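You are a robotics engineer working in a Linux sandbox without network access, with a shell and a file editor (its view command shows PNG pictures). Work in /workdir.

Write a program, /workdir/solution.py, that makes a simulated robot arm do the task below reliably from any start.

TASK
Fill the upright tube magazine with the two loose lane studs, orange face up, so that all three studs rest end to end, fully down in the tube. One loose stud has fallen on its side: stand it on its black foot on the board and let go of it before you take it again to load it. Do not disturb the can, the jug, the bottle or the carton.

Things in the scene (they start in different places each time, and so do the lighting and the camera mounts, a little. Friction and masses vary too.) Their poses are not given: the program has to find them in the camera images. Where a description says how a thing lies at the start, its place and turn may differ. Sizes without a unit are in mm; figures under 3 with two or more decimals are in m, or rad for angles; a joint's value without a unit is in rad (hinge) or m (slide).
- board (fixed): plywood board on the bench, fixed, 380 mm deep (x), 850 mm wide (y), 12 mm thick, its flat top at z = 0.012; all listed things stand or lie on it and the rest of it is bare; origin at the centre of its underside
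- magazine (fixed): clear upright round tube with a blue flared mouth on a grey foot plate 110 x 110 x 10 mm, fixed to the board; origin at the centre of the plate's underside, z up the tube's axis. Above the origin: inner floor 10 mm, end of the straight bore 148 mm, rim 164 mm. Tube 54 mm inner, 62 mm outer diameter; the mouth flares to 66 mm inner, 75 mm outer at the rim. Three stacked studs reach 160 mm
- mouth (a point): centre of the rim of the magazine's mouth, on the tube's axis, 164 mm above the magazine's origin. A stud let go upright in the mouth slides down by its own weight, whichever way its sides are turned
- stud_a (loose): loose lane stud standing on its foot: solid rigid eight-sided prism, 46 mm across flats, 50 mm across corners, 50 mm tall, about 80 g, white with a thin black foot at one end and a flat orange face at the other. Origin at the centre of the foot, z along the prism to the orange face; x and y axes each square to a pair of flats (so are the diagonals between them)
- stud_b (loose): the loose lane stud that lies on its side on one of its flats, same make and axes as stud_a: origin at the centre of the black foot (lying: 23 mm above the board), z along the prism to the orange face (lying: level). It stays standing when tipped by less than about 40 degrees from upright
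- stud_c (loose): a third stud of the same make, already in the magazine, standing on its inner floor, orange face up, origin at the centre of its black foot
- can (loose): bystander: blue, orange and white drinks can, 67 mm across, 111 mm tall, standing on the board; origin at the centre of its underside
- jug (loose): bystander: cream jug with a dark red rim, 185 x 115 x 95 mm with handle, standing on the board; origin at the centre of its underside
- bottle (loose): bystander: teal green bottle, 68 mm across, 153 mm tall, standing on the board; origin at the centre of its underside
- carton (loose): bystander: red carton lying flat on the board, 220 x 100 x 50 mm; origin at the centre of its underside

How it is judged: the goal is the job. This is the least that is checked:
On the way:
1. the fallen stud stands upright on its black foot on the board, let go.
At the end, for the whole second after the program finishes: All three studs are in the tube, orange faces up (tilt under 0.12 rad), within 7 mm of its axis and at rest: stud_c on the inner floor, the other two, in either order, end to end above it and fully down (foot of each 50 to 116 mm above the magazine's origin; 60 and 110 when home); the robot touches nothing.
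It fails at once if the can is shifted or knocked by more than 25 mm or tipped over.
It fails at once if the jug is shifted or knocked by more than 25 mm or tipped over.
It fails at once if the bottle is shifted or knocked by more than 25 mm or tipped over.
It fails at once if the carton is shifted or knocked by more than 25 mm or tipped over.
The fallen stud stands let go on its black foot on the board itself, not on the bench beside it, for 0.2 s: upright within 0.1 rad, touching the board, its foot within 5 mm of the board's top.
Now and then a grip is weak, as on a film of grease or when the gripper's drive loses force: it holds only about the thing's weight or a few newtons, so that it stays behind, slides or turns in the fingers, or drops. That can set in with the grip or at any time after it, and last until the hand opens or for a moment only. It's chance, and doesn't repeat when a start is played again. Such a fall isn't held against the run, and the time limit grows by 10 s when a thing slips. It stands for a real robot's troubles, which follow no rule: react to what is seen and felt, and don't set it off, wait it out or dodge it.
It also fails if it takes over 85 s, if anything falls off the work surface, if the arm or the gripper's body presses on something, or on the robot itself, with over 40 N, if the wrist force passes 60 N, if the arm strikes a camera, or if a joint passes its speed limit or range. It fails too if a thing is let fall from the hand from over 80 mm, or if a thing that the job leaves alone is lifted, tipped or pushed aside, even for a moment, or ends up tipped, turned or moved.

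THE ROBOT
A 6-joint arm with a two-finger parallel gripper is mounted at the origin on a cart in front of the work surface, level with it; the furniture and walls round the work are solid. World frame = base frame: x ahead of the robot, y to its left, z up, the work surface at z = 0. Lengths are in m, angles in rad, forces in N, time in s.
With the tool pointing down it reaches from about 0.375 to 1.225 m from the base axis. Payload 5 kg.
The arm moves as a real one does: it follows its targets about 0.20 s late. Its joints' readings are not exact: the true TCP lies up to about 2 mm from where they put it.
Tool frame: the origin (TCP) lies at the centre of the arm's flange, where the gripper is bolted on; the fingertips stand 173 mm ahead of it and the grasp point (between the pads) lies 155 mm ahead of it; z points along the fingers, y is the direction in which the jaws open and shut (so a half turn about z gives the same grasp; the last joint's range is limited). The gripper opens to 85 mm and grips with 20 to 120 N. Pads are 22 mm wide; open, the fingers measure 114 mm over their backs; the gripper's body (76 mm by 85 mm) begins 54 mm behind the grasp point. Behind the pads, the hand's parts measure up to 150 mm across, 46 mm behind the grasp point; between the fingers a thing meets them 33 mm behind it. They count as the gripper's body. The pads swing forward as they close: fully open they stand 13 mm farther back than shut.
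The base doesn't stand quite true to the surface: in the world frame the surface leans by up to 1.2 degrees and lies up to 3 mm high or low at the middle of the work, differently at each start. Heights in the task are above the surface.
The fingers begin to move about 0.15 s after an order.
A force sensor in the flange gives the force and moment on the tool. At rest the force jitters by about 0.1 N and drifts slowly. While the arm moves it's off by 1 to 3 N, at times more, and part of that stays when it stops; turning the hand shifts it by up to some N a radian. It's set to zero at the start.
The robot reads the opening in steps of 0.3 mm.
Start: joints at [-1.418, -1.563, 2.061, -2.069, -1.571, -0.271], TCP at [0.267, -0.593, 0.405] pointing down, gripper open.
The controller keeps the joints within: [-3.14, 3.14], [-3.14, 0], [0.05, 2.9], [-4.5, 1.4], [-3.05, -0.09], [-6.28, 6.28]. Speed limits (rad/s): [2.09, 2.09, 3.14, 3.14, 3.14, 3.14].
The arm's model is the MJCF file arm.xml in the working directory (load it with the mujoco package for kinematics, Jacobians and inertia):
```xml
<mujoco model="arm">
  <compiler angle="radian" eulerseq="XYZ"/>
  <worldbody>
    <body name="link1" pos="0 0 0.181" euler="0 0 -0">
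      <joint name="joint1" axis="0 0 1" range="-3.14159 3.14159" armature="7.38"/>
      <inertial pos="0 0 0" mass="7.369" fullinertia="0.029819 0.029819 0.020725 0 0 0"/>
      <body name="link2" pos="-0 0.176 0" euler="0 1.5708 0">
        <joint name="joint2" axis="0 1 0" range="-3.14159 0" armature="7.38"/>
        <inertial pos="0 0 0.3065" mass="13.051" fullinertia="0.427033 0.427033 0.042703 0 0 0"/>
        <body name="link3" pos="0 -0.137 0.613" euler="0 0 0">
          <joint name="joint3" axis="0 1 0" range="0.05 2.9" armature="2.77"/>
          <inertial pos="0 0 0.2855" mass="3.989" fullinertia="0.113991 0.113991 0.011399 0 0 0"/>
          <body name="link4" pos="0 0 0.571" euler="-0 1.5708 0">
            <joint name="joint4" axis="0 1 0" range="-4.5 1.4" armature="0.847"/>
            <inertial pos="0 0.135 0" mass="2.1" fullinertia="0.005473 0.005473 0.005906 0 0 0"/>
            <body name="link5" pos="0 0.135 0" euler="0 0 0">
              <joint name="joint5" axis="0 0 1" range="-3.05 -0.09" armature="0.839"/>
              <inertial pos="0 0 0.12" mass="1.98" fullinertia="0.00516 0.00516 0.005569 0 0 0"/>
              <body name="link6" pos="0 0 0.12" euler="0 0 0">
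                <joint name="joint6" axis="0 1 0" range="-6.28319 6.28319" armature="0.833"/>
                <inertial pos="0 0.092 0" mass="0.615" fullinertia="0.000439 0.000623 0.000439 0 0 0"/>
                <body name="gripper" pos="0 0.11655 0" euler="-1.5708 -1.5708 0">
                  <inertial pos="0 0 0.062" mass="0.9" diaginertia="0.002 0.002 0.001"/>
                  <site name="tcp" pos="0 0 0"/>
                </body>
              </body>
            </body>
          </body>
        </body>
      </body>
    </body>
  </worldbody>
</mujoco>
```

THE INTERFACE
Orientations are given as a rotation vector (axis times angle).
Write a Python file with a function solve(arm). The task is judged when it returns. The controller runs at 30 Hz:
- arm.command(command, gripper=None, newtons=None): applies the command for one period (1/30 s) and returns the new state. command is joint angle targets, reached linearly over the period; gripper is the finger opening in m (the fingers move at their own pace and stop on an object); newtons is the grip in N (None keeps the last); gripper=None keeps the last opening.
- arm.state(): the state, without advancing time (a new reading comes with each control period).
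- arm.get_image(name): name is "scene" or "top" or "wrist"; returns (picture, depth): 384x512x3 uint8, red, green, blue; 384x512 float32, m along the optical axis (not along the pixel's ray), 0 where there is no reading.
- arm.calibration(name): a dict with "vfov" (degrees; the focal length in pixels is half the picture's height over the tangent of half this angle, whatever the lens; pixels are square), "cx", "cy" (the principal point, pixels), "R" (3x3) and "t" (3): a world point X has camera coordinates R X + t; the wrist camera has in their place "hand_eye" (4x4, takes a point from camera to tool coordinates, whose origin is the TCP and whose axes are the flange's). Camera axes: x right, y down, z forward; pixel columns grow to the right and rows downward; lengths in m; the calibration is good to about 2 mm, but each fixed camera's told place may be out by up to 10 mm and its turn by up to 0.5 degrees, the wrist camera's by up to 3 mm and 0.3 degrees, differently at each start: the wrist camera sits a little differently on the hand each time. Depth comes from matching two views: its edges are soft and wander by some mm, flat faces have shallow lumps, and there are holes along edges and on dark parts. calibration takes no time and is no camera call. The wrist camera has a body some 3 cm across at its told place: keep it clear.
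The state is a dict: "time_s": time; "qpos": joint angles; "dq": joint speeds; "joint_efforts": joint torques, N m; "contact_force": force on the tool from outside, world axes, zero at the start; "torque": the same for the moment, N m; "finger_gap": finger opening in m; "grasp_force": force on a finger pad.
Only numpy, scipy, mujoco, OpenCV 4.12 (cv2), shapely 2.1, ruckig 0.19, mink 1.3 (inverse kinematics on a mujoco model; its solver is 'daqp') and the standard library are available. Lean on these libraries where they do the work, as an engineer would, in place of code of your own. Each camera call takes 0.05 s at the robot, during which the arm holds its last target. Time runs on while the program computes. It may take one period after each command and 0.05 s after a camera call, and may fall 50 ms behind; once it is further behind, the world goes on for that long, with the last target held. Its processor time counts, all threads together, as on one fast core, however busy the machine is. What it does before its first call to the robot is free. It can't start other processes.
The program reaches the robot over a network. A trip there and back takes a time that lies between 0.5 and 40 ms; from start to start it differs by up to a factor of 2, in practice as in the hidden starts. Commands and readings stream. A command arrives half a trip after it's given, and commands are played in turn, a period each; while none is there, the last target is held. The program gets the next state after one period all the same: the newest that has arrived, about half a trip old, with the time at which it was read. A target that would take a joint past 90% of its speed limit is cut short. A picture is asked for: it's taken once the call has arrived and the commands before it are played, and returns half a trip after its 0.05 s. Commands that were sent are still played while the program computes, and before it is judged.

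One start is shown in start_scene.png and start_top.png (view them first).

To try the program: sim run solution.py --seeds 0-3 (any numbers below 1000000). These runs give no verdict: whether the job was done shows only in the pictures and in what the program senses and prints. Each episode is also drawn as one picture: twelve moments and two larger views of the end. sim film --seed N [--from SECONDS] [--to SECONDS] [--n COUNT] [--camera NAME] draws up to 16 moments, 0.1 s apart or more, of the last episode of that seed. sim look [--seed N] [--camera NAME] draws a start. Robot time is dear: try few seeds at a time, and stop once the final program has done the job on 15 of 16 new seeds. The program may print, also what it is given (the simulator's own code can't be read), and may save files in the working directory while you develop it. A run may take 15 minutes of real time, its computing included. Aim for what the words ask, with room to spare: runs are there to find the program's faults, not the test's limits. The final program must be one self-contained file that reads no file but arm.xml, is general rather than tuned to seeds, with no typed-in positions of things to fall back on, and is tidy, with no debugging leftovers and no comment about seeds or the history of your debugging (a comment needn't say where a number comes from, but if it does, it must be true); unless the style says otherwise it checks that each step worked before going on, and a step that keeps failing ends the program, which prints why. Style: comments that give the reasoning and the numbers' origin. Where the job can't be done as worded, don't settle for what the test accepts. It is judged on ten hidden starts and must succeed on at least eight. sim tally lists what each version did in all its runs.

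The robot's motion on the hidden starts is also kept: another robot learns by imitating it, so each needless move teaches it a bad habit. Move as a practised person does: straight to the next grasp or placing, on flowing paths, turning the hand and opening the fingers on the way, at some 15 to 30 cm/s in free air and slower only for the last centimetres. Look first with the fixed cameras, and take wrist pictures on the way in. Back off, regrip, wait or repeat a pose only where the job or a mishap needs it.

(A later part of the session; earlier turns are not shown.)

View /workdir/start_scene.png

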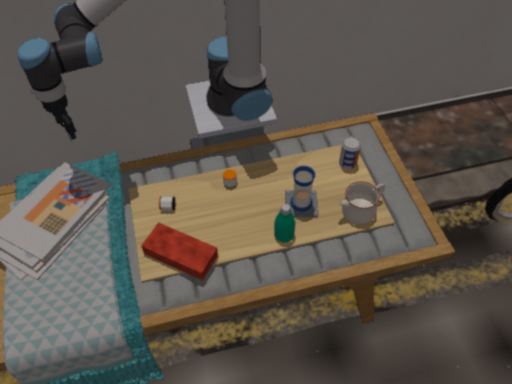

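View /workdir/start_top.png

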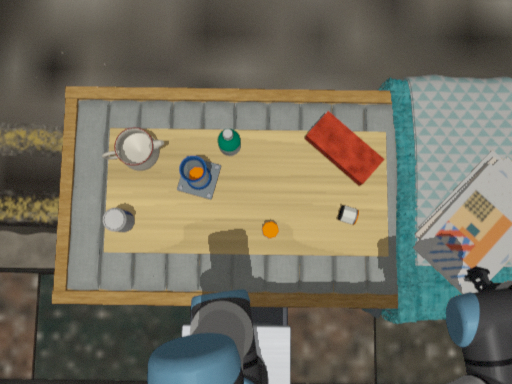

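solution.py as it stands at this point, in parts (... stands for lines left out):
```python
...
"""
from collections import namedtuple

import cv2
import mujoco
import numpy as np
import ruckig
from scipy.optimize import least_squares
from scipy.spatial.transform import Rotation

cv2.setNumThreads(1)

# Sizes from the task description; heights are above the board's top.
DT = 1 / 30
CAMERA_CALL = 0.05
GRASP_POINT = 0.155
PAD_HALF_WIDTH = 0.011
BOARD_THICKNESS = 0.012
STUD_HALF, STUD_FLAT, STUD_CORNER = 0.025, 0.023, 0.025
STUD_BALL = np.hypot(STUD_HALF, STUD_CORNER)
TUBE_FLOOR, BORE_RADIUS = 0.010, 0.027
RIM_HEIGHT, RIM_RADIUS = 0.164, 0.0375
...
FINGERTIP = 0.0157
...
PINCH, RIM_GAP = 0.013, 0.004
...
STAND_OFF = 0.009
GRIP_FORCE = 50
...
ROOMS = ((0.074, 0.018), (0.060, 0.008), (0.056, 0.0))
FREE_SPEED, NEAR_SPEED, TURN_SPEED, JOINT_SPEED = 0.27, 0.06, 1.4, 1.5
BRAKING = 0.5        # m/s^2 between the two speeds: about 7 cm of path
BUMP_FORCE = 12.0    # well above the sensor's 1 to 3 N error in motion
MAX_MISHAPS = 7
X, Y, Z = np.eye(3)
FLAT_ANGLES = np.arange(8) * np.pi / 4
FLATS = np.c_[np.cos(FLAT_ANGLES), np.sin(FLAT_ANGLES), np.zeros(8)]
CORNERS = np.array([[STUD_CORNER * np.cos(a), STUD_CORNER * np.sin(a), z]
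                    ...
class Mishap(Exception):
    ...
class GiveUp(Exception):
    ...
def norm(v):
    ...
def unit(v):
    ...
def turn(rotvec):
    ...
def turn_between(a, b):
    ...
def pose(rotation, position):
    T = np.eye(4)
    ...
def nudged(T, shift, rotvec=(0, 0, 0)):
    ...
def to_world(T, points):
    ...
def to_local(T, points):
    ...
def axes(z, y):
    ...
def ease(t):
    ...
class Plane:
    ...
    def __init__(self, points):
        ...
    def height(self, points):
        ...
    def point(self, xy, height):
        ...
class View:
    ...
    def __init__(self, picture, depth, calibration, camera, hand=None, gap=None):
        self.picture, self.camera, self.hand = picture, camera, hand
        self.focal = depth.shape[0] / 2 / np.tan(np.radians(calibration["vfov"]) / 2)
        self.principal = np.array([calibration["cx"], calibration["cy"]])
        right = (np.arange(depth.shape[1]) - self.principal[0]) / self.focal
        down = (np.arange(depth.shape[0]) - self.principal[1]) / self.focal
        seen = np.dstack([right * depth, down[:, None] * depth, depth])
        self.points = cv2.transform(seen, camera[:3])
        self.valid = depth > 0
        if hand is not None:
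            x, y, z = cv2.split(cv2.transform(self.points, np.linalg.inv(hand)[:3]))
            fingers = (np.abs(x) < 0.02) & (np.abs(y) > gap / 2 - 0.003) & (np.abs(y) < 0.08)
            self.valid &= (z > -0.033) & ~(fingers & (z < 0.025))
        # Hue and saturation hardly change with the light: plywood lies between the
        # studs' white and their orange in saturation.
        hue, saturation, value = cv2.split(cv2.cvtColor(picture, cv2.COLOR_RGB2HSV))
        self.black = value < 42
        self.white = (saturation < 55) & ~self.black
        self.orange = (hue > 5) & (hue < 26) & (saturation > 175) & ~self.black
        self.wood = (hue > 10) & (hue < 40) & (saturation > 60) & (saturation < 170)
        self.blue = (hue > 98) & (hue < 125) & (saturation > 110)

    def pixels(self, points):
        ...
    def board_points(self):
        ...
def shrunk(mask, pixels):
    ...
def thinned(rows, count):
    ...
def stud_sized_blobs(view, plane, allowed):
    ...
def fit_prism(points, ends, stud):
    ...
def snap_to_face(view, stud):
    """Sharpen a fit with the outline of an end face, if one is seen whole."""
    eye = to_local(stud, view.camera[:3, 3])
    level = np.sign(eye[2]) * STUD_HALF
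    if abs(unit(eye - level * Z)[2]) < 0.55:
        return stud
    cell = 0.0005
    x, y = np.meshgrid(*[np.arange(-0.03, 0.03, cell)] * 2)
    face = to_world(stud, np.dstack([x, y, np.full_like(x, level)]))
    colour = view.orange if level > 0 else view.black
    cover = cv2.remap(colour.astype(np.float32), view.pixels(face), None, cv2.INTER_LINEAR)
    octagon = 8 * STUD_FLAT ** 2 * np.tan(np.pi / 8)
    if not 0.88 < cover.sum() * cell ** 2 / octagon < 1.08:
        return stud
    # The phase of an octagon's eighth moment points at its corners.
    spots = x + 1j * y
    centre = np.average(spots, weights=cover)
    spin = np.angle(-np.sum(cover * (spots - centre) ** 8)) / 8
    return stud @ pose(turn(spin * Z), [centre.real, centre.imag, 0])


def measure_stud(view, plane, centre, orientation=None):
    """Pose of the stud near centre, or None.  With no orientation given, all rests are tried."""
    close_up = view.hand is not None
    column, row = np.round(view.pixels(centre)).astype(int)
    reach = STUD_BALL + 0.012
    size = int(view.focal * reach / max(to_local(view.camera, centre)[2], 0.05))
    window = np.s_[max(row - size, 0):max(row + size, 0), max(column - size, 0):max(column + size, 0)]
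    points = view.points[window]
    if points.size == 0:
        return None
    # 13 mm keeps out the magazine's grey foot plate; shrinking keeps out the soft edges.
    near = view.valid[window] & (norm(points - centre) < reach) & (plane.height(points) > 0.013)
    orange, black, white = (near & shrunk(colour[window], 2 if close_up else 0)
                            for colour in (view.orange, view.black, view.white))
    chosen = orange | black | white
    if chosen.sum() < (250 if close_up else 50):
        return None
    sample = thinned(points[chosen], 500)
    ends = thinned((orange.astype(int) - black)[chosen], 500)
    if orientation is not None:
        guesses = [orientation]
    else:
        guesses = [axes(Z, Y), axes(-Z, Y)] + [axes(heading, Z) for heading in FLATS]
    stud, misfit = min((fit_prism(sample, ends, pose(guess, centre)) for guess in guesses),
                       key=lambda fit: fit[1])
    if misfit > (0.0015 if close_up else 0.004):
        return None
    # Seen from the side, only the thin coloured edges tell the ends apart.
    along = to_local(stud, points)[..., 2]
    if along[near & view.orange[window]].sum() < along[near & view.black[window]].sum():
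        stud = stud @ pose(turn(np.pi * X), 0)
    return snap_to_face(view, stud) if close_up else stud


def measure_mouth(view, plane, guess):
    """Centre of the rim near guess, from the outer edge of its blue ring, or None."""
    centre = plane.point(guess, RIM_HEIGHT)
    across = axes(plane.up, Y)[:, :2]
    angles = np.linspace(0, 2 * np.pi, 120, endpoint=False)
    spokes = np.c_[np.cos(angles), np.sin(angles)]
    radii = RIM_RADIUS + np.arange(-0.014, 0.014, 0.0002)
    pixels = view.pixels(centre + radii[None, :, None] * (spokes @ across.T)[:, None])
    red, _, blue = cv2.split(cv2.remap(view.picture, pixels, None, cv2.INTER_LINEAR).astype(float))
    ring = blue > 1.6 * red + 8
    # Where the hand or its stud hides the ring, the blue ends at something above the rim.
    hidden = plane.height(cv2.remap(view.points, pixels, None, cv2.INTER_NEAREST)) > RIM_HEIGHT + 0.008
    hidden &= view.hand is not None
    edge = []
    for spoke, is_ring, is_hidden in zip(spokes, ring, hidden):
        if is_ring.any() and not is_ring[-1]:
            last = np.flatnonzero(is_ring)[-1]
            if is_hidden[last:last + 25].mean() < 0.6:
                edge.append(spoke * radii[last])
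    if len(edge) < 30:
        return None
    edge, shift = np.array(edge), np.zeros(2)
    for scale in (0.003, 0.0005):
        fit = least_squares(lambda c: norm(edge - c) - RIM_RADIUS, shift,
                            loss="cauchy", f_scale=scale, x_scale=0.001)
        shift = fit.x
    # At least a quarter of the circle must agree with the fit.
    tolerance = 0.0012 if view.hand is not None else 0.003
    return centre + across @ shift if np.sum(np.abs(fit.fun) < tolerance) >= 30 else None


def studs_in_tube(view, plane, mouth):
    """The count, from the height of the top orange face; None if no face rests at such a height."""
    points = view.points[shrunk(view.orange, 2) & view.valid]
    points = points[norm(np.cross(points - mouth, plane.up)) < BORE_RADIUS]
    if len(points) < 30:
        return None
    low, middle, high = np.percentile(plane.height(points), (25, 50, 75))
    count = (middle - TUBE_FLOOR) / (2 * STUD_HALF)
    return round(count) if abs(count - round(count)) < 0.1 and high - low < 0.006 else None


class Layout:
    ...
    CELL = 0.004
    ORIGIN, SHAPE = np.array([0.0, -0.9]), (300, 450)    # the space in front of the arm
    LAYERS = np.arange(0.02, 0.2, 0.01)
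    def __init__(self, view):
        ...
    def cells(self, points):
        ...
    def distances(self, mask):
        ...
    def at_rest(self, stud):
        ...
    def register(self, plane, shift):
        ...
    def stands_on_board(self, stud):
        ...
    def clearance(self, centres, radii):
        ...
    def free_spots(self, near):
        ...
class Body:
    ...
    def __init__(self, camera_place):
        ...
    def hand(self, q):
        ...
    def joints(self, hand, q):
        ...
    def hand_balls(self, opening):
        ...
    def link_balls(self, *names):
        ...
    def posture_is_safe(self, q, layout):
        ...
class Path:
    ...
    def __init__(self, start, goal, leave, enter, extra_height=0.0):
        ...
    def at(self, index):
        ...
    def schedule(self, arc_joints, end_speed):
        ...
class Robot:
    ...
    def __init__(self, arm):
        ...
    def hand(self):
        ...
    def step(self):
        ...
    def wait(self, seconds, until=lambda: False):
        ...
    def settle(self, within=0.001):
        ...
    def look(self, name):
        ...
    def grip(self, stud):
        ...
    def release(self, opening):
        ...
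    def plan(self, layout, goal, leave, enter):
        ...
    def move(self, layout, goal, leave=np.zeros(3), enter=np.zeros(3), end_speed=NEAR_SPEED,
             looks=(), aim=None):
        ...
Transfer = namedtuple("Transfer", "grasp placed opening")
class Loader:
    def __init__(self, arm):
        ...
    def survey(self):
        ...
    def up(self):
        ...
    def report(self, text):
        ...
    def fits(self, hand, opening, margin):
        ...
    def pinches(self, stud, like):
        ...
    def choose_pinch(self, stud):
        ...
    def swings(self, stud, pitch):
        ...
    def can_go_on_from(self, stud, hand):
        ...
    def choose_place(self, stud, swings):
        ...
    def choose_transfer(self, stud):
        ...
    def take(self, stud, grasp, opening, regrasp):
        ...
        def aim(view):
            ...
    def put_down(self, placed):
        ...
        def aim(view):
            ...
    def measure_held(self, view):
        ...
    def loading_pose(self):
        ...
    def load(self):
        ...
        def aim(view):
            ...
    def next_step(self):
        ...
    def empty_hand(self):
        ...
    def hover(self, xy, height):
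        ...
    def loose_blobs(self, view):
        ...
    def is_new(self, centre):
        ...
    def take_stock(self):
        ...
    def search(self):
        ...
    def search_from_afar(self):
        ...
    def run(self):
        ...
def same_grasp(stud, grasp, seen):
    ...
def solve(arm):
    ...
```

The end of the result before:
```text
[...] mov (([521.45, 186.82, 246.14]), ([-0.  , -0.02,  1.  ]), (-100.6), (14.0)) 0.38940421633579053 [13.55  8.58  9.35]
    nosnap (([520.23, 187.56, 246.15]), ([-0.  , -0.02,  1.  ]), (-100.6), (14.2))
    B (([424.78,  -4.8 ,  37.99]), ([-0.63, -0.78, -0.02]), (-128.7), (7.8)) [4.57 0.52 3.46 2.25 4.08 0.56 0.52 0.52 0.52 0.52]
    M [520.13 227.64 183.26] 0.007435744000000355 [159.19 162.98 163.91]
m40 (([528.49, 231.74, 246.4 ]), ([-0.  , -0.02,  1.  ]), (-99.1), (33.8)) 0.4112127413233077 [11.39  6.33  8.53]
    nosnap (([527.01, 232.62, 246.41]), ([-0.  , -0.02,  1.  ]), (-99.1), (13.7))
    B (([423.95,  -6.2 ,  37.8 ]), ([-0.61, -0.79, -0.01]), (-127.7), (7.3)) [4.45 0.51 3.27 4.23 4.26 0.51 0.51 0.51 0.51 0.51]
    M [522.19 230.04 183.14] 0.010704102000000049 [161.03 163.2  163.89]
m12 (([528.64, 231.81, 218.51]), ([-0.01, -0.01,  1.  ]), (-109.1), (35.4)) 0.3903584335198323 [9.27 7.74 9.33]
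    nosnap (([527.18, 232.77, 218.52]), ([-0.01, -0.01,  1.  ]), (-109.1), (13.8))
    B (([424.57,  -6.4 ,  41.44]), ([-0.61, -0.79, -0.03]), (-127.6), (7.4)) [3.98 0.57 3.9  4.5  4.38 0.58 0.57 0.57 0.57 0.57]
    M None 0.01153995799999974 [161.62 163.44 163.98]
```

```bash
cd /workdir; python - <<'E'
s=open('solution.py').read()
def rep(a,b):
    global s
    assert s.count(a)==1,a
    s=s.replace(a,b)
rep('''    level = np.sign(eye[2]) * STUD_HALF
''','''    level = np.sign(eye[2]) * (STUD_HALF - 0.001)    # halfway through the coloured layer
''')
rep('''    cover = cv2.remap(colour.astype(np.float32), view.pixels(face), None, cv2.INTER_LINEAR)
''','''    cover = cv2.remap(colour.astype(np.uint8), view.pixels(face), None, cv2.INTER_LINEAR)
    labels = cv2.connectedComponents(cover)[1]
    cover = cover * (labels == labels[len(x) // 2, len(x) // 2])
''')
rep('''    hidden = plane.height(cv2.remap(view.points, pixels, None, cv2.INTER_NEAREST)) > RIM_HEIGHT + 0.008
    hidden &= view.hand is not None
''','''    points = cv2.remap(view.points, pixels, None, cv2.INTER_NEAREST)
    has_depth = norm(points - view.camera[:3, 3]) > 0.01
    hidden = has_depth & (plane.height(points) > RIM_HEIGHT + 0.012)
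''')
rep("if is_hidden[last:last + 25].mean() < 0.6:","if not is_hidden[last:last + 20].any():")
rep('''    if misfit > (0.0015 if close_up else 0.004):
        return None
    # Seen from the side, only the thin coloured edges tell the ends apart.
    along = to_local(stud, points)[..., 2]
    if along[near & view.orange[window]].sum() < along[near & view.black[window]].sum():
''','''    if close_up and misfit > 0.0015:
        return None
    # Seen from the side, only thin, blurred edges tell the ends apart: one red, one dark.
    red, green, _ = view.picture[window][near].T + 1.0
    redness = np.clip(4 * (0.8 - green / red), 0, 1) * ~view.black[window][near]
    darkness = np.clip(2 - red / (0.35 * np.percentile(red, 80)), 0, 1) * (1 - redness)
    if to_local(stud, points[near])[:, 2] @ (redness - darkness) < 0:
''')
open('solution.py','w').write(s)
open('dbg.py','w').write(s.replace("    if to_local(stud, points[near])","    print('sign %.3f %.3f'%(to_local(stud, points[near])[:, 2] @ redness,-to_local(stud, points[near])[:, 2] @ darkness),end=' ') if not close_up else 0\n    if to_local(stud, points[near])").replace("    # At least a q","    print(len(edge),np.round(fit.fun*1e3,1))\n    #"))
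E
sed 's/solution/dbg/' t1.py > t2.py; OPENBLAS_NUM_THREADS=1 python t2.py | sed 's/array//g;s/np.float64//g' | grep -v -e nosnap -e ' B '
```

```text
112 [-0.   0.3  0.3  0.6  0.4  0.3 -0.1 -0.1  0.3  0.3  0.3  0.3  0.4 -0.  -0.1 -0.2 -0.  -0.1 -0.4 -0.4 -0.9 -0.8 -1.  -1.1 -1.3 -1.3 -1.3 -1.7 -1.9
 -1.9 -2.1 -2.3 -2.4 -2.2 -2.4 -2.7 -2.9 -3.2 -3.1 -2.7 -2.6 -2.2 -2.3 -2.4 -2.4 -2.5 -2.7 -2.8 -2.8 -2.1 -0.9  0.3  2.3  3.9  5.5  7.3  8.7 -4.6
 -4.9 -4.9 -4.8 -4.5 -4.7 -5.1 -4.9 -4.3 -4.7 -4.9 -4.8 -4.3 -4.1 -3.4 -2.8 -2.9  8.3  6.5  4.9  2.7  0.9 -0.2 -0.8 -1.  -0.9 -0.7 -0.4 -0.4 -0.1
  0.2 -0.2 -0.5 -1.1 -1.  -0.5 -0.5 -0.3 -0.4 -0.4 -0.5  0.1 -0.1  0.1  0.1 -0.1  0.1  0.5  0.3  0.  -0.2 -0.3 -0.2 -0.2 -0.1]
sign 2.052 0.000 sign 0.256 1.359 7 0.20 [636.98 107.92 181.86] (([498.9 ,  50.45,  39.47]), ([-0.02, -0.02,  1.  ]), (-136.3)) (([ 426.2 , -327.24,   29.94]), ([ 0.21, -0.98, -0.01]), (-78.1)) [3.36 1.7 ]
110 [-0.1  0.2  0.5  0.5  0.4  0.2 -0.1 -0.1  0.5  0.5  0.3  0.3  0.3  0.1  0.1 -0.4 -0.2 -0.3 -0.4 -0.6 -0.9 -0.8 -1.1 -1.4 -1.3 -1.2 -1.6 -1.9 -2.
 -2.2 -2.3 -2.3 -2.4 -2.4 -2.6 -2.9 -3.1 -3.1 -2.9 -2.5 -2.3 -2.2 -2.4 -2.4 -2.6 -2.8 -2.8 -2.5 -2.3 -1.7 -0.5  1.   2.4  4.   6.3  7.3  9.8 -5.
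 -5.1 -4.8 -4.4 -4.9 -5.1 -4.9 -4.3 -4.3 -4.9 -4.5 -4.3 -3.8 -3.4 -2.9  9.4  7.5  5.7  4.   1.9  0.5 -0.5 -0.8 -0.8 -0.6 -0.7 -0.5 -0.3 -0.1 -0.1
 -0.2 -0.8 -1.  -0.8 -0.4 -0.2 -0.3 -0.3 -0.5 -0.3  0.  -0.2  0.2  0.1  0.1  0.4  0.3  0.1  0.  -0.3 -0.2 -0.3 -0.4]
sign 2.008 0.000 sign 0.274 1.484 7 0.19 [637.06 107.95 181.64] (([500.56,  51.03,  39.51]), ([-0.02, -0.02,  1.  ]), (-131.7)) (([ 427.35, -325.46,   29.88]), ([ 0.18, -0.98, -0.01]), (-79.5)) [3.77 1.83]
93 [-6.1 -5.9 -5.8 -7.2 -6.9 -8.1 -6.8 -6.6 -6.2 -5.8 -6.2 -5.  -5.4 -3.4 -3.3 -2.9 -2.7 -4.7 -3.9 -3.6 -4.3 -3.5 -2.8 -1.9 -2.7 -1.6 -0.9 -1.2 -0.7
 -0.6 -0.4 -0.9 -0.1 -0.2 -0.2 -0.7 -0.7  0.1  0.3 -0.1 -0.2  0.2  1.6  2.3  2.9  3.4  3.7  2.   1.3  1.2  0.5  0.   0.9  0.3  0.6  0.1 -0.1 -0.4
 -0.6 -1.3 -0.7 -1.3 -2.3 -1.3 -1.5 -1.7 -1.9  9.8 -2.7 -2.5 -1.9 -1.5  0.1 -0.3 -1.3 -2.2 -2.8 -3.3 -3.7 -4.4 -4.5 -4.8 -5.1 -4.6 -5.2 -5.3 -5.6
 -6.2 -6.6 -6.1 -5.5 -5.7 -6.1]
sign 1.376 -0.012 sign 0.123 0.522 6 0.16 [487.2  177.76 183.86] (([ 472.25, -215.53,   45.43]), ([0.01, 0.  , 1.  ]), (4.5)) (([441.11, -93.16,  43.71]), ([ 0.62, -0.79, -0.01]), (-51.7)) [3.32 2.21]
101 [-3.5 -4.2 -2.6 -2.8 -3.3 -3.8 -4.1 -3.9 -4.  -5.6 -6.  -5.5 -5.6 -6.8 -5.8 -6.4 -6.7 -6.5 -7.2 -6.9 -6.  -5.9 -5.6 -6.8 -6.3 -5.4 -6.8 -5.6 -4.9
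 -4.2 -4.1 -3.6 -3.2 -3.7 -2.9 -2.7 -3.8 -2.8 -2.1 -2.4 -2.3 -1.6 -0.4  0.2  0.9  1.4  2.2  0.4  0.2  0.1 -0.3 -0.3  0.1 -0.5 -0.2 -0.4 -0.1 -0.4
 -0.2  0.3 -0.7 -0.2 -0.5 -0.9 18.4 18.2 17.4 17.3 16.6 15.9 15.4 -0.2  0.2  0.4  0.4 -0.1 10.2 -0.1  0.4  1.2  2.   3.2  2.6  1.9  1.1  0.4  0.4
  0.1 -0.4 -0.6 -1.2 -1.1 -1.5 -1.9 -2.4 -1.4 -1.9 -2.3 -1.8 -2.3 -2.9]
sign 1.389 0.018 sign -0.074 -0.522 6 0.16 [484.97 179.86 184.15] (([ 472.96, -214.9 ,   45.37]), ([0.01, 0.  , 1.  ]), (0.9)) (([441.96, -93.33,  43.75]), ([ 0.61, -0.79, -0.01]), (-52.5)) [3.18 2.22]
104 [ 0.2  0.2  0.1 -0.1 -0.3  0.2  0.6  1.   1.4  1.4  1.1  1.1  0.7  0.8  1.2  1.1  1.4  1.   0.7  0.4  0.1 -0.   0.3  0.1 -0.2 -0.3 -0.3 -0.2 -0.1
 -0.5 -0.5 -0.6 -0.6 -0.6 -0.5 -0.5 -0.5 -0.6 -0.6 -0.8 -1.  -1.  -0.7 -0.9 -1.1 -1.2 -1.4 -1.6 -1.5 -1.1 -0.4  0.4  1.3  2.4  3.2  4.5  5.6  6.5
  7.2  8.3  9.1  9.6 10.8  9.7  9.2  8.3  7.1  6.   5.2  3.9  2.7  1.6  0.8 -0.4 -1.3 -1.1 -1.1 -0.8 -0.8 -1.  -1.  -0.8 -0.5 -0.1  0.1  0.1 -0.2
 -0.4 -0.9 -0.9 -0.9 -1.  -0.6 -0.5 -0.4 -0.3 -0.3 -0.6 -0.7 -0.2 -0.1 -0.   0.   0.1]
sign 2.159 -0.005 sign 0.186 0.856 5 0.17 [534.9   78.54 169.39] (([ 588.37, -203.09,   25.39]), ([-0.  , -0.02,  1.  ]), (-91.6)) (([520.13, -85.67,  25.44]), ([ 0.46, -0.89, -0.02]), (-62.7)) [3.07 1.93]
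106 [ 0.1  0.2  0.  -0.3 -0.3  0.2  0.6  0.8  1.2  1.2  1.   1.   0.6  1.   1.4  1.3  1.3  0.8  0.6  0.3  0.1  0.2  0.3 -0.2 -0.3 -0.4 -0.1 -0.2 -0.3
 -0.6 -0.5 -0.6 -0.5 -0.5 -0.6 -0.5 -0.6 -0.6 -0.5 -0.9 -0.8 -0.7 -0.7 -1.  -1.3 -1.5 -1.4 -1.3 -1.5 -1.  -0.3  0.6  1.4  2.5  3.6  4.9  5.8  6.7
  7.4  8.6  9.1  9.8 11.  11.2 10.6  9.9  9.4  8.7  7.4  6.2  5.3  4.2  3.4  2.1  1.2 -0.1 -1.  -1.2 -1.1 -1.  -0.8 -0.7 -1.  -0.8 -0.7 -0.2 -0.
  0.1 -0.3 -0.2 -0.7 -1.  -1.  -0.9 -0.8 -0.7 -0.5 -0.2 -0.1 -0.6 -0.9 -0.4 -0.2 -0.1  0.2  0.1]
sign 2.105 0.012 sign 0.044 0.847 5 0.16 [534.92  78.5  169.59] (([ 587.58, -203.72,   26.16]), ([-0.  , -0.02,  1.  ]), (-95.0)) (([519.21, -84.43,  25.96]), ([ 0.45, -0.9 , -0.01]), (-63.6)) [3.09 2.17]
104 [-0.3 -0.1  0.   0.2  0.5  0.   0.2  0.1 -0.  -0.1 -0.4 -0.7 -0.3 -0.  -0.2  0.3  0.1  0.3  0.2  0.4  0.4  0.1  0.1  0.5  0.4  0.2  0.1  0.   0.2
  0.3  0.4  0.1 -0.2 -0.8 -0.7 -0.6 -0.6 -0.5 -0.7 -0.5 -0.2 -0.2 -0.6 -0.6 -1.  -1.2 -1.2 -1.  -1.2 -1.2 -1.4 -1.8 -1.6 -1.8 -2.  -1.4 -1.  -0.
  1.2  2.4  3.4  5.   6.2  8.   9.5 10.3 -3.4 -3.6 -3.7 -3.5 -3.5 10.   8.3  7.2  5.5  4.1  2.4  1.4  0.3 -1.1 -1.8 -2.  -2.2 -1.8 -1.4 -1.4 -1.4
 -1.6 -1.2 -1.2 -0.8 -0.8 -0.4 -0.4 -0.2 -0.2 -0.6 -0.4  0.   0.   0.  -0.2 -0.6 -0.5]
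sign 0.191 0.783 sign 1.669 0.000 4 0.17 [534.47 158.01 170.28] (([ 435.26, -192.4 ,   32.34]), ([-0.03, -1.  ,  0.  ]), (-91.8)) (([414.91, -88.67,  34.37]), ([0.02, 0.  , 1.  ]), (10.4)) [2.05 3.73]
104 [-0.5 -0.1 -0.   0.1  0.2  0.1  0.  -0.1  0.2 -0.2 -0.5 -0.6 -0.6  0.   0.   0.3  0.3  0.2  0.2  0.2  0.2  0.1  0.1  0.4  0.5  0.2  0.2  0.1  0.2
  0.   0.5  0.2 -0.4 -0.7 -0.8 -0.6 -0.6 -0.5 -0.7 -0.5 -0.3 -0.3 -0.7 -0.7 -1.1 -1.1 -1.3 -1.3 -1.3 -1.3 -1.5 -1.9 -1.9 -1.9 -2.1 -1.6 -1.  -0.
  1.2  2.4  3.5  4.9  6.6  8.4  9.5 10.4 -3.4 -3.6 -3.7 -3.7 -3.6  9.5  8.   6.9  5.1  3.8  2.6  1.3  0.1 -1.3 -1.7 -1.9 -2.1 -1.7 -1.3 -1.3 -1.3
 -1.3 -1.1 -0.9 -0.7 -0.5 -0.5 -0.1 -0.1 -0.2 -0.4 -0.6 -0.   0.2  0.1 -0.1 -0.4 -0.4]
sign 0.196 0.810 sign 1.680 0.000 4 0.18 [534.45 158.03 170.14] (([ 434.  , -192.79,   32.15]), ([ 0.01, -1.  ,  0.  ]), (-89.7)) (([412.88, -90.81,  34.17]), ([0.02, 0.  , 1.  ]), (11.0)) [1.85 3.5 ]
108 [-0.3 -0.5 -0.1 -0.1  0.   0.2 -0.1 -0.2 -0.   0.1  0.2  0.2  0.9  1.6  1.8  1.9  1.9  1.7  0.9  0.7  0.2 -0.   0.1  0.3  0.2  0.3  0.2 -0.1 -0.
  0.  -0.1 -0.3 -0.4 -0.6 -1.  -1.2 -1.2 -1.2 -1.  -1.5 -1.7 -1.9 -2.2 -2.7 -2.5 -2.6 -2.5 -1.9 -2.2 -2.5 -2.6 -2.6 -2.5 -2.6 -2.7 -3.3 -3.6 -3.3
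 -2.9 -2.4 -1.   0.3  2.3  3.9  5.1  6.7  8.5 -3.8 -4.2 -4.5 -4.5 -4.7 -4.3 -4.2 -3.8 -4.3 -4.4 -4.1 -3.4  8.6  7.2  5.8  4.   2.5  1.7  1.2  0.2
  0.1 -0.   0.  -0.1 -0.4 -0.9 -1.  -1.  -0.7 -0.6 -0.5 -0.5 -0.6 -0.7 -0.7 -0.8 -0.6  0.  -0.1 -0.1  0.1]
sign 0.259 0.525 sign 3.707 -0.046 3 0.18 [519.22 163.67 180.  ] (([477.6 , -39.95,  38.26]), ([ 0.69, -0.72,  0.01]), (-46.4)) (([ 402.46, -167.62,   39.06]), ([-0.02, -0.  ,  1.  ]), (-178.1)) [2.06 2.89]
109 [-0.6 -0.6 -0.3 -0.3 -0.1  0.   0.2 -0.1 -0.2  0.1  0.   0.3  0.8  1.4  1.8  1.9  1.9  1.5  0.9  0.7  0.4 -0.   0.1  0.4  0.3  0.2  0.1  0.  -0.1
  0.1 -0.  -0.2 -0.4 -0.6 -0.8 -1.2 -1.2 -1.2 -1.1 -1.3 -1.7 -2.  -2.3 -2.5 -2.4 -2.5 -2.2 -1.9 -2.  -2.2 -2.3 -2.4 -2.5 -2.4 -2.5 -3.4 -3.4 -3.1
 -3.  -2.4 -1.1  0.5  2.2  4.   5.2  6.8  8.6 -4.2 -4.  -4.3 -4.3 -4.5 -4.7 -4.2 -4.2 -3.9 -4.2 -4.3 -4.2 -3.3  7.9  7.   5.4  3.8  2.1  1.2  0.6
  0.1  0.2  0.1 -0.  -0.3 -0.5 -1.  -1.1 -1.  -0.7 -0.6 -0.7 -0.5 -0.6 -0.7 -0.8 -0.8 -0.5 -0.1  0.1  0.1 -0. ]
sign 0.282 0.533 sign 3.645 -0.013 3 0.16 [519.26 163.66 179.93] (([478.66, -39.7 ,  38.32]), ([ 0.7 , -0.71,  0.01]), (-45.6)) (([ 400.51, -167.91,   39.  ]), ([-0.02,  0.  ,  1.  ]), (177.5)) [1.96 3.04]
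111 [ 0.2  0.3  0.6  1.1  1.5  2.   1.2  0.7 -0.1 -0.1  0.3  0.1 -0.1  0.2 -0.2  0.1 -0.3 -0.  -0.3 -0.2 -0.1 -0.4 -0.8 -1.1 -1.  -1.4 -1.6 -1.7 -1.9
 -2.1 -2.3 -2.3 -2.5 -2.7 -3.  -3.  -2.8 -2.5 -2.3 -2.4 -2.6 -3.1 -3.3 -3.2 -3.2 -3.4 -3.5 -3.9 -4.2 -3.6 -2.6 -1.5  0.1  1.3  3.3  5.3  6.9  8.1
  9.4 -5.3 -5.4 -5.  -4.9 -4.9 -5.1 -4.9 -4.9 -5.3 -5.  -5.  -4.7 -4.6 -4.1 10.   8.3  7.1  5.1  3.5  2.1  0.7 -0.6 -1.  -1.2 -1.1 -1.1 -0.9 -0.6
 -0.4 -0.1  0.1 -0.4 -1.  -1.1 -0.9 -0.8 -0.2 -0.4 -0.6 -0.3 -0.3 -0.1 -0.1 -0.3 -0.3  0.   0.4  0.4  0.3  0.2  0.2  0.3]
sign 0.345 0.605 sign 4.067 -0.004 2 0.22 [596.64 103.68 179.05] (([553.38, -57.78,  35.3 ]), ([ 0.46, -0.89, -0.01]), (-62.9)) (([ 555.  , -145.09,   35.95]), ([-0.  , -0.02,  1.  ]), (-107.7)) [1.74 3.28]
111 [ 0.3  0.5  0.5  0.5  1.1  1.5  1.8  1.4  1.1  0.2 -0.3  0.2  0.5 -0.1 -0.1 -0.2 -0.  -0.  -0.4 -0.3 -0.5  0.  -0.3 -0.5 -0.8 -0.9 -1.2 -1.7 -1.9
 -2.  -2.2 -2.1 -2.5 -2.6 -2.6 -2.9 -3.1 -2.9 -2.7 -2.2 -2.4 -2.7 -3.1 -3.2 -3.2 -3.3 -3.2 -3.7 -4.  -3.9 -3.  -1.7  0.1  1.5  3.7  5.5 -4.7 -4.9
 -5.1 -5.5 -5.1 -4.8 -4.7 -5.  -4.9 -4.7 -5.2 -5.  -4.7 -4.5 -4.5 -4.   9.8  8.7  6.5  5.2  3.6  1.8  0.2 -0.9 -1.1 -1.1 -1.2 -1.2 -0.8 -0.5 -0.3
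  0.   0.2 -0.5 -1.  -1.  -0.9 -0.8 -0.4 -0.3 -0.4 -0.4 -0.3 -0.5 -0.1 -0.1 -0.3 -0.3  0.   0.1  0.5  0.4  0.3  0.2  0.2]
sign 0.362 0.559 sign 4.124 0.006 2 0.21 [596.6  103.68 179.31] (([553.28, -58.56,  35.38]), ([ 0.48, -0.88, -0.01]), (-61.3)) (([ 555.03, -144.03,   35.97]), ([-0.  , -0.02,  1.  ]), (-106.1)) [1.86 3.2 ]
111 [-0.2 -0.   0.2  0.3  0.1 -0.4 -0.1  0.5  0.6  0.7  0.4  0.1 -0.2 -0.2 -0.3 -0.  -0.2  0.1  0.1  0.5  0.3  0.1 -0.1 -0.1 -0.5 -0.4 -0.   0.5  0.6
  0.6  0.3  0.2  0.3 -0.  -0.1 -0.3 -0.4 -0.5 -0.7 -1.  -1.  -1.  -0.7 -0.7 -0.7 -0.9 -0.9 -1.3 -1.5 -1.7 -1.9 -2.3 -2.3 -2.5 -2.1 -1.9 -1.1 -0.1
  1.3  3.1  4.1  6.3  7.7  9.5 10.4 -5.1 -5.1 -5.2 -5.3 -5.2 -4.9 -4.5 -4.4 -4.4 -4.7 -4.5 -4.3 -3.9 -3.7 10.   8.1  6.6  5.5  3.8  1.8  0.5 -0.5
 -1.4 -1.2 -1.2 -1.1 -0.7 -0.7 -0.5 -0.5 -0.3 -0.3  0.1  0.3  0.5  0.1 -0.5 -0.9 -0.9 -0.7 -0.5 -0.5 -0.7 -0.5 -0.7 -0.3]
sign 4.190 0.009 sign 0.291 1.503 1 0.23 [558.22 171.19 170.48] (([503.21,   7.96,  31.8 ]), ([ 0.02, -0.  ,  1.  ]), (-13.1)) (([ 491.2 , -334.78,   28.36]), ([-0.19, -0.98, -0.  ]), (-100.8)) [3.28 1.87]
110 [-0.3 -0.2  0.2  0.3  0.2 -0.2 -0.5 -0.   0.4  0.9  0.5  0.6  0.2 -0.  -0.2 -0.2 -0.1 -0.3  0.3  0.2  0.5  0.3 -0.  -0.1 -0.2 -0.5 -0.4  0.   0.7
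  0.5  0.4  0.2  0.3  0.1 -0.1 -0.3 -0.5 -0.5 -0.7 -0.9 -1.1 -0.9 -0.7 -0.7 -0.9 -1.2 -1.2 -1.2 -1.4 -1.8 -2.1 -2.5 -2.7 -2.5 -2.1 -1.7 -1.1  0.2
  1.8  3.4  4.9  6.7  8.4  9.6 -5.  -5.3 -5.3 -5.4 -5.2 -5.2 -4.8 -4.6 -4.5 -4.7 -4.4 -4.6 -4.1 -3.8  9.3  7.3  6.3  4.8  2.8  1.4  0.1 -1.1 -1.1
 -1.1 -1.1 -0.9 -0.5 -0.6 -0.4 -0.4 -0.2  0.   0.3  0.5  0.7  0.1 -0.3 -0.7 -0.9 -0.6 -0.4 -0.4 -0.6 -0.5 -0.3 -0.4]
sign 4.249 -0.008 sign 0.299 1.108 1 0.22 [558.11 171.26 170.49] (([504.06,   7.8 ,  31.75]), ([ 0.02, -0.  ,  1.  ]), (-13.3)) (([ 492.64, -335.55,   28.47]), ([-0.13, -0.99, -0.  ]), (-97.3)) [3.39 1.83]
114 [-0.4 -0.5 -0.3 -0.   0.  -0.3 -0.3 -0.2 -0.4 -0.   0.4  0.2  0.2 -0.1 -0.1  0.   0.2  0.3  0.4  0.5  0.6  0.7  0.7  0.6  0.6  0.2  0.2  0.   0.2
  0.2  0.1 -0.1 -0.2 -0.3 -0.4 -0.5 -0.6 -0.6 -0.7 -0.7 -1.  -0.8 -0.6 -0.8 -0.8 -0.6 -0.7 -0.7 -0.5 -1.  -1.5 -1.5 -1.8 -2.1 -2.6 -2.4 -2.3 -2.4
 -2.7 -2.8 -2.9 -2.2 -0.9  0.9  2.6  4.7  6.1  8.  10.3 -3.6 -4.4 -5.  -5.6 -4.9 -5.3 -5.1 -5.4 -4.9 -4.8 -4.5 -4.7 -4.8 -4.4 -4.4 -4.4 -4.2 -3.9
 -3.5  7.7  5.7  1.8  0.6 -1.  -2.  -1.8 -1.6 -1.7 -1.7 -1.4 -1.4 -1.1 -0.8 -0.5 -0.4 -0.4  0.3 -0.2 -0.7 -0.8 -0.7 -0.8 -0.7 -0.2 -0.5]
sign 3.921 0.003 sign 0.450 0.230 0 0.11 [526.67 226.34 183.17] (([ 460.64, -198.84,   38.83]), ([ 0.  , -0.01,  1.  ]), (-85.9)) (([429.17,  -5.17,  39.32]), ([-0.62, -0.79, -0.01]), (-128.1)) [3.09 2.25]
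114 [-0.4 -0.6 -0.3 -0.1  0.1 -0.3 -0.3 -0.2 -0.2 -0.2  0.1  0.2  0.1  0.1 -0.3  0.   0.1  0.2  0.4  0.6  0.4  0.5  0.8  0.6  0.6  0.3  0.1  0.   0.3
  0.2  0.1  0.  -0.1 -0.3 -0.4 -0.6 -0.6 -0.7 -0.9 -0.7 -1.  -0.8 -0.8 -0.7 -0.9 -0.8 -0.8 -0.7 -0.4 -1.  -1.5 -1.6 -1.7 -2.  -2.5 -2.5 -2.6 -2.7
 -2.8 -2.7 -2.9 -2.  -0.5  1.4  3.4  5.1  6.9  9.1 -3.2 -4.2 -4.9 -5.6 -5.  -5.2 -4.9 -5.2 -4.8 -4.8 -4.3 -4.6 -4.8 -4.6 -4.1 -4.2 -4.1 -4.  -3.7
  8.7  7.1  5.3  1.2  0.2 -1.6 -1.7 -1.5 -1.6 -1.5 -1.5 -1.4 -1.3 -1.  -0.9 -0.6 -0.4 -0.1  0.4 -0.1 -0.6 -0.7 -0.5 -0.8 -0.5 -0.3 -0.2]
sign 4.242 -0.009 sign 0.436 0.229 0 0.11 [526.65 226.48 182.91] (([ 461.19, -198.64,   39.04]), ([ 0.  , -0.01,  1.  ]), (-84.5)) (([428.22,  -3.9 ,  39.34]), ([-0.57, -0.82, -0.01]), (-125.1)) [2.87 2.03]
mov (([ 457.08, -199.46,   40.06]), ([ 0.  , -0.01,  1.  ]), (-74.5), (15.8)) 0.48950627305823274 [15.32  5.19  5.06]
mov (([ 457.22, -198.89,   39.61]), ([-0.  , -0.01,  1.  ]), (-106.2), (15.9)) 0.47588295778574746 [8.53 5.44 4.86]
mov (([ 457.41, -197.33,   39.08]), ([-0.01, -0.01,  1.  ]), (-118.8), (15.9)) 0.46063213140694226 [6.6  5.65 4.89]
a100 (([ 456.83, -198.13,   39.  ]), ([-0.01, -0.02,  1.  ]), (-105.5), (16.2)) 0.5351253941213931 [6.55 5.12 5.31]
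mov (([ 456.87, -198.33,   37.89]), ([-0.  , -0.01,  1.  ]), (-99.6), (15.4)) 0.4858132661669482 [9.31 6.52 5.39]
a40 (([ 456.82, -198.67,   38.78]), ([-0.  , -0.02,  1.  ]), (-105.7), (16.6)) 0.46797409753214386 [8.84 5.86 5.45]
a0 (([ 456.77, -199.12,   38.5 ]), ([-0.  , -0.02,  1.  ]), (-90.0), (15.7)) 0.38675667164864097 [7.1  6.76 7.28]
held (([ 459.31, -196.88,   38.52]), ([-0.  , -0.02,  1.  ]), (-95.1), (14.3)) 0.3971467106556288 [8.45 6.81 6.93]
mov (([496.87,  31.56, 245.  ]), ([-0.  , -0.02,  1.  ]), (-101.1), (14.1)) 0.40116367172463135 [6.09 5.11 6.03]
mov (([511.38, 124.92, 245.74]), ([-0.  , -0.01,  1.  ]), (-103.6), (14.2)) 0.4166950493917319 [8.58 5.02 7.24]
70 [-0.1 -0.1 -0.3 -0.2 -0.  -0.1  0.   0.1  0.2  0.1 -0.   0.   0.   0.1  0.3  0.1  0.   0.  -0.   0.1  0.  -0.   0.1  0.8  0.6  0.3  0.4  0.1  0.1
 -0.   0.  -0.1 -0.1 -0.   1.2  2.   2.5  3.   3.6  4.1  4.5  4.6  4.8  4.9  5.3  5.2  5.5  5.2  5.3  5.2  4.9  5.   4.7  4.1  3.6  3.2  2.8  2.2
  1.6  1.   0.5  0.1 -0.4 -0.5 -0.6 -0.5 -0.4 -0.4 -0.3 -0.1]
    M [519.96 226.43 183.66] 0.0066596770000000305 [157.36 162.22 163.65]
mov (([520.93, 187.16, 246.14]), ([-0.  , -0.02,  1.  ]), (-100.6), (13.7)) 0.38940421633579053 [7.7  5.86 6.99]
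57 [-0.5 -0.3 -0.2 -0.3 -0.2 -0.1 -0.2 -0.2  0.1  0.1  0.1  0.1  0.1  0.1  0.   0.2  0.3  0.2  0.2  0.3  0.2  0.2  0.1  0.2  0.1  0.1 -0.  -0.2 -0.1
 -0.1 -0.  -0.2 -0.3  9.  12.3 15.6 -0.4 -0.1 -0.1  0.2  0.2  0.3  0.3  0.5  0.3  0.4 17.6 14.7 11.2  0.3  0.1 -0.2 -0.2 -0.4 -0.2 -0.4 -0.4]
    M [520.13 227.66 183.26] 0.005167501000000296 [159.19 162.98 163.91]
m40 (([527.8 , 232.19, 246.41]), ([-0.  , -0.02,  1.  ]), (-99.1), (14.4)) 0.4112127413233077 [8.72 4.76 6.51]
77 [ 6.1  4.1  1.9 -0.5 -3.  -3.3 -3.5 -3.5 -3.4 -3.4 -3.7 -3.7 -4.  -4.3 -4.2 -4.2 -4.5 -4.2 -4.3 -4.4 -4.3 -4.1 -4.  -4.1  0.2  0.1  0.2 -0.1 -0.4
 -0.1 -0.  -0.1 -0.  -0.1 -0.   0.1 -0.2 -0.1 -0.  -0.2 -0.1 -0.2 -0.3 -0.3 -0.2 -0.  -0.2 -0.2  0.1  0.2  0.4  0.2  0.2  1.1  3.3  5.2  7.3  9.
 10.7 12.  13.4 14.5 15.3 16.1 16.6 16.7 17.1 16.9 16.9 16.4 15.7 14.8 13.7 12.6 11.1  9.8  8.2]
    M [522.14 230.05 183.14] 0.007175715999999888 [161.03 163.2  163.89]
m12 (([527.78, 232.38, 218.51]), ([-0.01, -0.01,  1.  ]), (-109.1), (14.9)) 0.3903584335198323 [6.94 5.01 6.56]
70 [ 8.3  5.6  0.6  0.2 -0.2  0.  -0.2 -0.1 -0.3 -0.6 -0.9 -1.2 -1.3 -1.2 -1.4 -1.5 -1.7 -1.9 -1.9 -2.1 -2.5 -2.5 -2.1 -2.1 -1.8 -1.8 -1.8 -1.5 -1.3
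 -1.2 -1.  -1.  -0.9 -0.5 -0.5 -0.5 -0.3 -0.3 -0.1  0.1  0.5  0.6  0.7  0.9  1.2  1.3  1.2  1.2  5.5  7.9 10.3 12.7 14.5 16.1 17.4 18.8 19.7 20.4
 20.9 21.2 21.  20.9 20.5 19.9 18.8 17.4 16.1 14.4 12.7 10.6]
    M None 0.0077015340000006205 [161.62 163.44 163.98]
```

```bash
cd /workdir; cat > ed.py <<'E'
class Ed:
    def __enter__(s): s.s=open('solution.py').read(); return s
    def __call__(s,a,b):
        assert s.s.count(a)==1,(s.s.count(a),a)
        s.s=s.s.replace(a,b)
    def between(s,a,b,new):
        assert s.s.count(a)==1,a
        i=s.s.index(a);j=s.s.index(b,i);s.s=s.s[:i]+new+s.s[j:]
    def __exit__(s,t,*a):
        if t is None: open('solution.py','w').write(s.s)
E
python - <<'E'
from ed import Ed
with Ed() as r:
    r("from scipy.optimize","from scipy.ndimage import gaussian_filter1d\nfrom scipy.optimize")
    r("(hue < 125) & (saturation > 110)","(hue < 125) & (saturation > 85)")
    r.between("def measure_mouth","def studs_in_tube",'''def measure_mouth(view, plane, guess):
    """Centre of the rim near guess, from the outer edge of its blue ring, or None."""
    centre = plane.point(guess, RIM_HEIGHT)
    pixel_size = to_local(view.camera, centre)[2] / view.focal
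    across = axes(plane.up, Y)[:, :2]
    angles = np.linspace(0, 2 * np.pi, 120, endpoint=False)
    spokes, step = np.c_[np.cos(angles), np.sin(angles)], 0.0002
    radii = RIM_RADIUS + np.arange(-0.016, 0.016, step)
    pixels = view.pixels(centre + radii[None, :, None] * (spokes @ across.T)[:, None])
    red, _, blue = cv2.split(cv2.remap(view.picture, pixels, None, cv2.INTER_LINEAR).astype(float))
    ring = cv2.remap(view.blue.astype(np.uint8), pixels, None, cv2.INTER_NEAREST) > 0
    # Whatever lies behind it, the edge is where blueness falls most steeply along a spoke.
    pixel = pixel_size / step
    drop = -gaussian_filter1d(blue - red, 0.8 * pixel, order=1, mode="nearest") * pixel
    peaks = (drop > 8) & (drop >= np.roll(drop, 1, 1)) & (drop > np.roll(drop, -1, 1))
    spoke, place = np.nonzero(peaks & np.roll(ring, round(1.2 * pixel), 1))
    edge = spokes[spoke] * radii[place, None]
    # The blue collar at the tube's foot and the held stud make edges too, so vote first.
    shifts = np.dstack(np.meshgrid(*[np.arange(-0.012, 0.012, 0.0006)] * 2)).reshape(-1, 2)
    agree = np.abs(cdist(shifts, edge) - RIM_RADIUS) < 0.7 * pixel_size
    best = agree.sum(1).argmax()
    if agree[best].sum() < len(spokes) / 4:
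        return None
    fit = least_squares(lambda shift: norm(edge - shift) - RIM_RADIUS, shifts[best],
                        loss="arctan", f_scale=0.7 * pixel_size, x_scale=0.001, gtol=None)
    return centre + across @ fit.x


''')
    r("from scipy.spatial.transform","from scipy.spatial.distance import cdist\nfrom scipy.spatial.transform")
open('dbg.py','w').write(open('solution.py').read().replace("    return centre + across @","    k=abs(fit.fun)<pixel_size;print('[%d %d %.2f %.2f]'%(len(edge),agree[best].sum(),fit.fun[k].mean()*1e3,fit.fun[k].std()*1e3),end='')\n    return centre + across @"))
E
OPENBLAS_NUM_THREADS=1 python t2.py | sed 's/array//g;s/np.float64//g' | grep '^\[' | cut -c1-70
cat > devtail.py <<'E'

import pickle as _p, traceback as _tb
np.set_printoptions(precision=1,suppress=True,linewidth=160)
class _Rec:
    def __init__(s,a): s.a=a;s.log=[];s.pics=[];s.cal={n:a.calibration(n) for n in('top','scene','wrist')}
    def state(s): return s.a.state()
    def calibration(s,n): return s.a.calibration(n)
    def command(s,q,g=None,n=None):
        r=s.a.command(q,g,n);s.log.append((q.copy(),g,r));return r
    def get_image(s,n):
        a=s.a.state();r=s.a.get_image(n);s.pics.append((n,a,s.a.state(),r));return r
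_move=Robot.move
def _mv(self,layout,goal,*a,aim=None,**k):
    def A(v):
        b=aim(v);print('      %.1f aim'%self.state['time_s'],(b-goal)[:3,3]*1e3,np.degrees(turn_between(goal,b)),'dist %.0f'%(norm((v.hand-b)[:3,3])*1e3),*(() if self.held is None else ('held',self.held[:3,3]*1e3,self.held[:3,2]*100)));return b
    return _move(self,layout,goal,*a,aim=A,**k)
Robot.move=_mv
_solve=solve
def solve(arm):
    r=_Rec(arm)
    try: _solve(r)
    except Exception: print(_tb.format_exc())
    finally:
        k=abs(int(r.cal['top']['t'][0]*1e7));print('log',k)
        w=[round(s['time_s'],1) for q,g,s in r.log if g==0 and .04<s['finger_gap']<.047 and s['grasp_force']<25]
        if len(w)>6: print('weak',sorted(set(w)))
        _p.dump((r.log,r.pics,r.cal),open(f'/workdir/data/r{k}.pkl','wb'))
E
cat solution.py devtail.py > dev.py; sim run dev.py --seeds 1
```

```text
[127 116 -0.33 0.42]7 0.20 [639.61 107.91 181.91] (([498.9 ,  50.45,  
[129 117 -0.30 0.44]7 0.11 [639.67 107.96 181.68] (([500.56,  51.03,  
[108 98 0.18 0.66]6 0.10 [484.25 176.98 183.9 ] (([ 472.25, -215.53,  
[110 102 0.12 0.62]6 0.10 [484.23 176.9  184.16] (([ 472.96, -214.9 , 
[142 112 -0.00 0.54]5 0.10 [537.09  79.35 169.41] (([ 588.37, -203.09,
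[148 112 0.01 0.56]5 0.10 [537.06  79.3  169.61] (([ 587.58, -203.72, 
[132 118 -0.13 0.64]4 0.10 [535.99 159.51 170.24] (([ 435.26, -192.4 ,
[132 117 -0.18 0.59]4 0.10 [536.04 159.55 170.1 ] (([ 434.  , -192.79,
[128 117 -0.35 0.54]3 0.11 [521.38 165.17 180.04] (([477.6 , -39.95,  
[127 116 -0.35 0.48]3 0.10 [521.36 165.17 179.96] (([478.66, -39.7 ,  
[125 113 -0.35 0.57]2 0.11 [599.67 104.22 179.08] (([553.38, -57.78,  
[127 116 -0.38 0.52]2 0.10 [599.64 104.22 179.33] (([553.28, -58.56,  
[133 117 -0.11 0.63]1 0.10 [560.39 172.78 170.44] (([503.21,   7.96,  
[131 115 -0.11 0.63]1 0.12 [560.41 172.74 170.46] (([504.06,   7.8 ,  
[128 119 -0.42 0.38]0 0.10 [528.17 228.34 183.2 ] (([ 460.64, -198.84,
[128 118 -0.40 0.41]0 0.11 [528.2  228.41 182.93] (([ 461.19, -198.64,
[120 62 -0.11 0.28]    M [520.37 227.11 183.67] 0.005396018999999974 [
[66 45 -0.02 0.19]    M [520.53 228.38 183.27] 0.004697997000000065 [1
[97 44 -0.08 0.32]    M [519.64 228.17 183.11] 0.005236899999999878 [1
[84 37 -0.00 0.21]    M [521.14 229.19 183.04] 0.004032912 [161.16 163
seed 1: ran (29.05 s, 0.39 s of it while the program computed)
  peaks (forces smoothed over 0.04 s; joint_speed as a share of its limit): {'wrist_N': 11.71, 'joint_speed': 0.38}
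  printed:
          3.0 aim [  5.5 -12.3   6. ] [ -0.4  -0.2 -13.5] dist 91
          3.4 aim [  5.8 -12.6   5.2] [ -0.5  -0.2 -14.1] dist 39
          5.9 aim [ 0.8  1.9 -1.8] [-0.5 -0.4  0. ] dist 76 held [ 0.5 -2.  27.5] [   0.4   -0.2 -100. ]
      7.4 s: 2 studs are down in the tube
          10.0 aim [2.8 1.2 1.7] [ 0.  -0.2  2.8] dist 81
          10.4 aim [3.1 2.8 2. ] [-0.6 -0.8  2.9] dist 41
          13.0 aim [ 0.  -0.   0.3] [-0.3  0.   0. ] dist 19 held [-0.  -1.9  9. ] [ 80.3  -0.  -59.6]
     14.1 s: stud stands on the board, let go
     18.2 s: the mouth is not seen under the stud; looking again
          20.6 aim [ 0.  -0.   0.1] [ 0.   0.1 -0. ] dist 21 held [ 0.6 -2.1 26.7] [   0.1    0.3 -100. ]
     21.6 s: stud stands on the board, let go
          23.1 aim [ 0.2  0.1 -0. ] [-0.   0.  -0.7] dist 67
          23.5 aim [-0.  -0.1 -0.1] [-0.   0.  -0.2] dist 41
          25.9 aim [-0.3  0.  -0.1] [-0.5  0.1  0. ] dist 77 held [ 0.1 -2.1 28.3] [   0.6    0.2 -100. ]
     27.1 s: 3 studs are down in the tube
     27.7 s: the magazine is full
    log 14485
seed 1 drawn, picture: /workdir/pics/film_10_1.png
1 run
```

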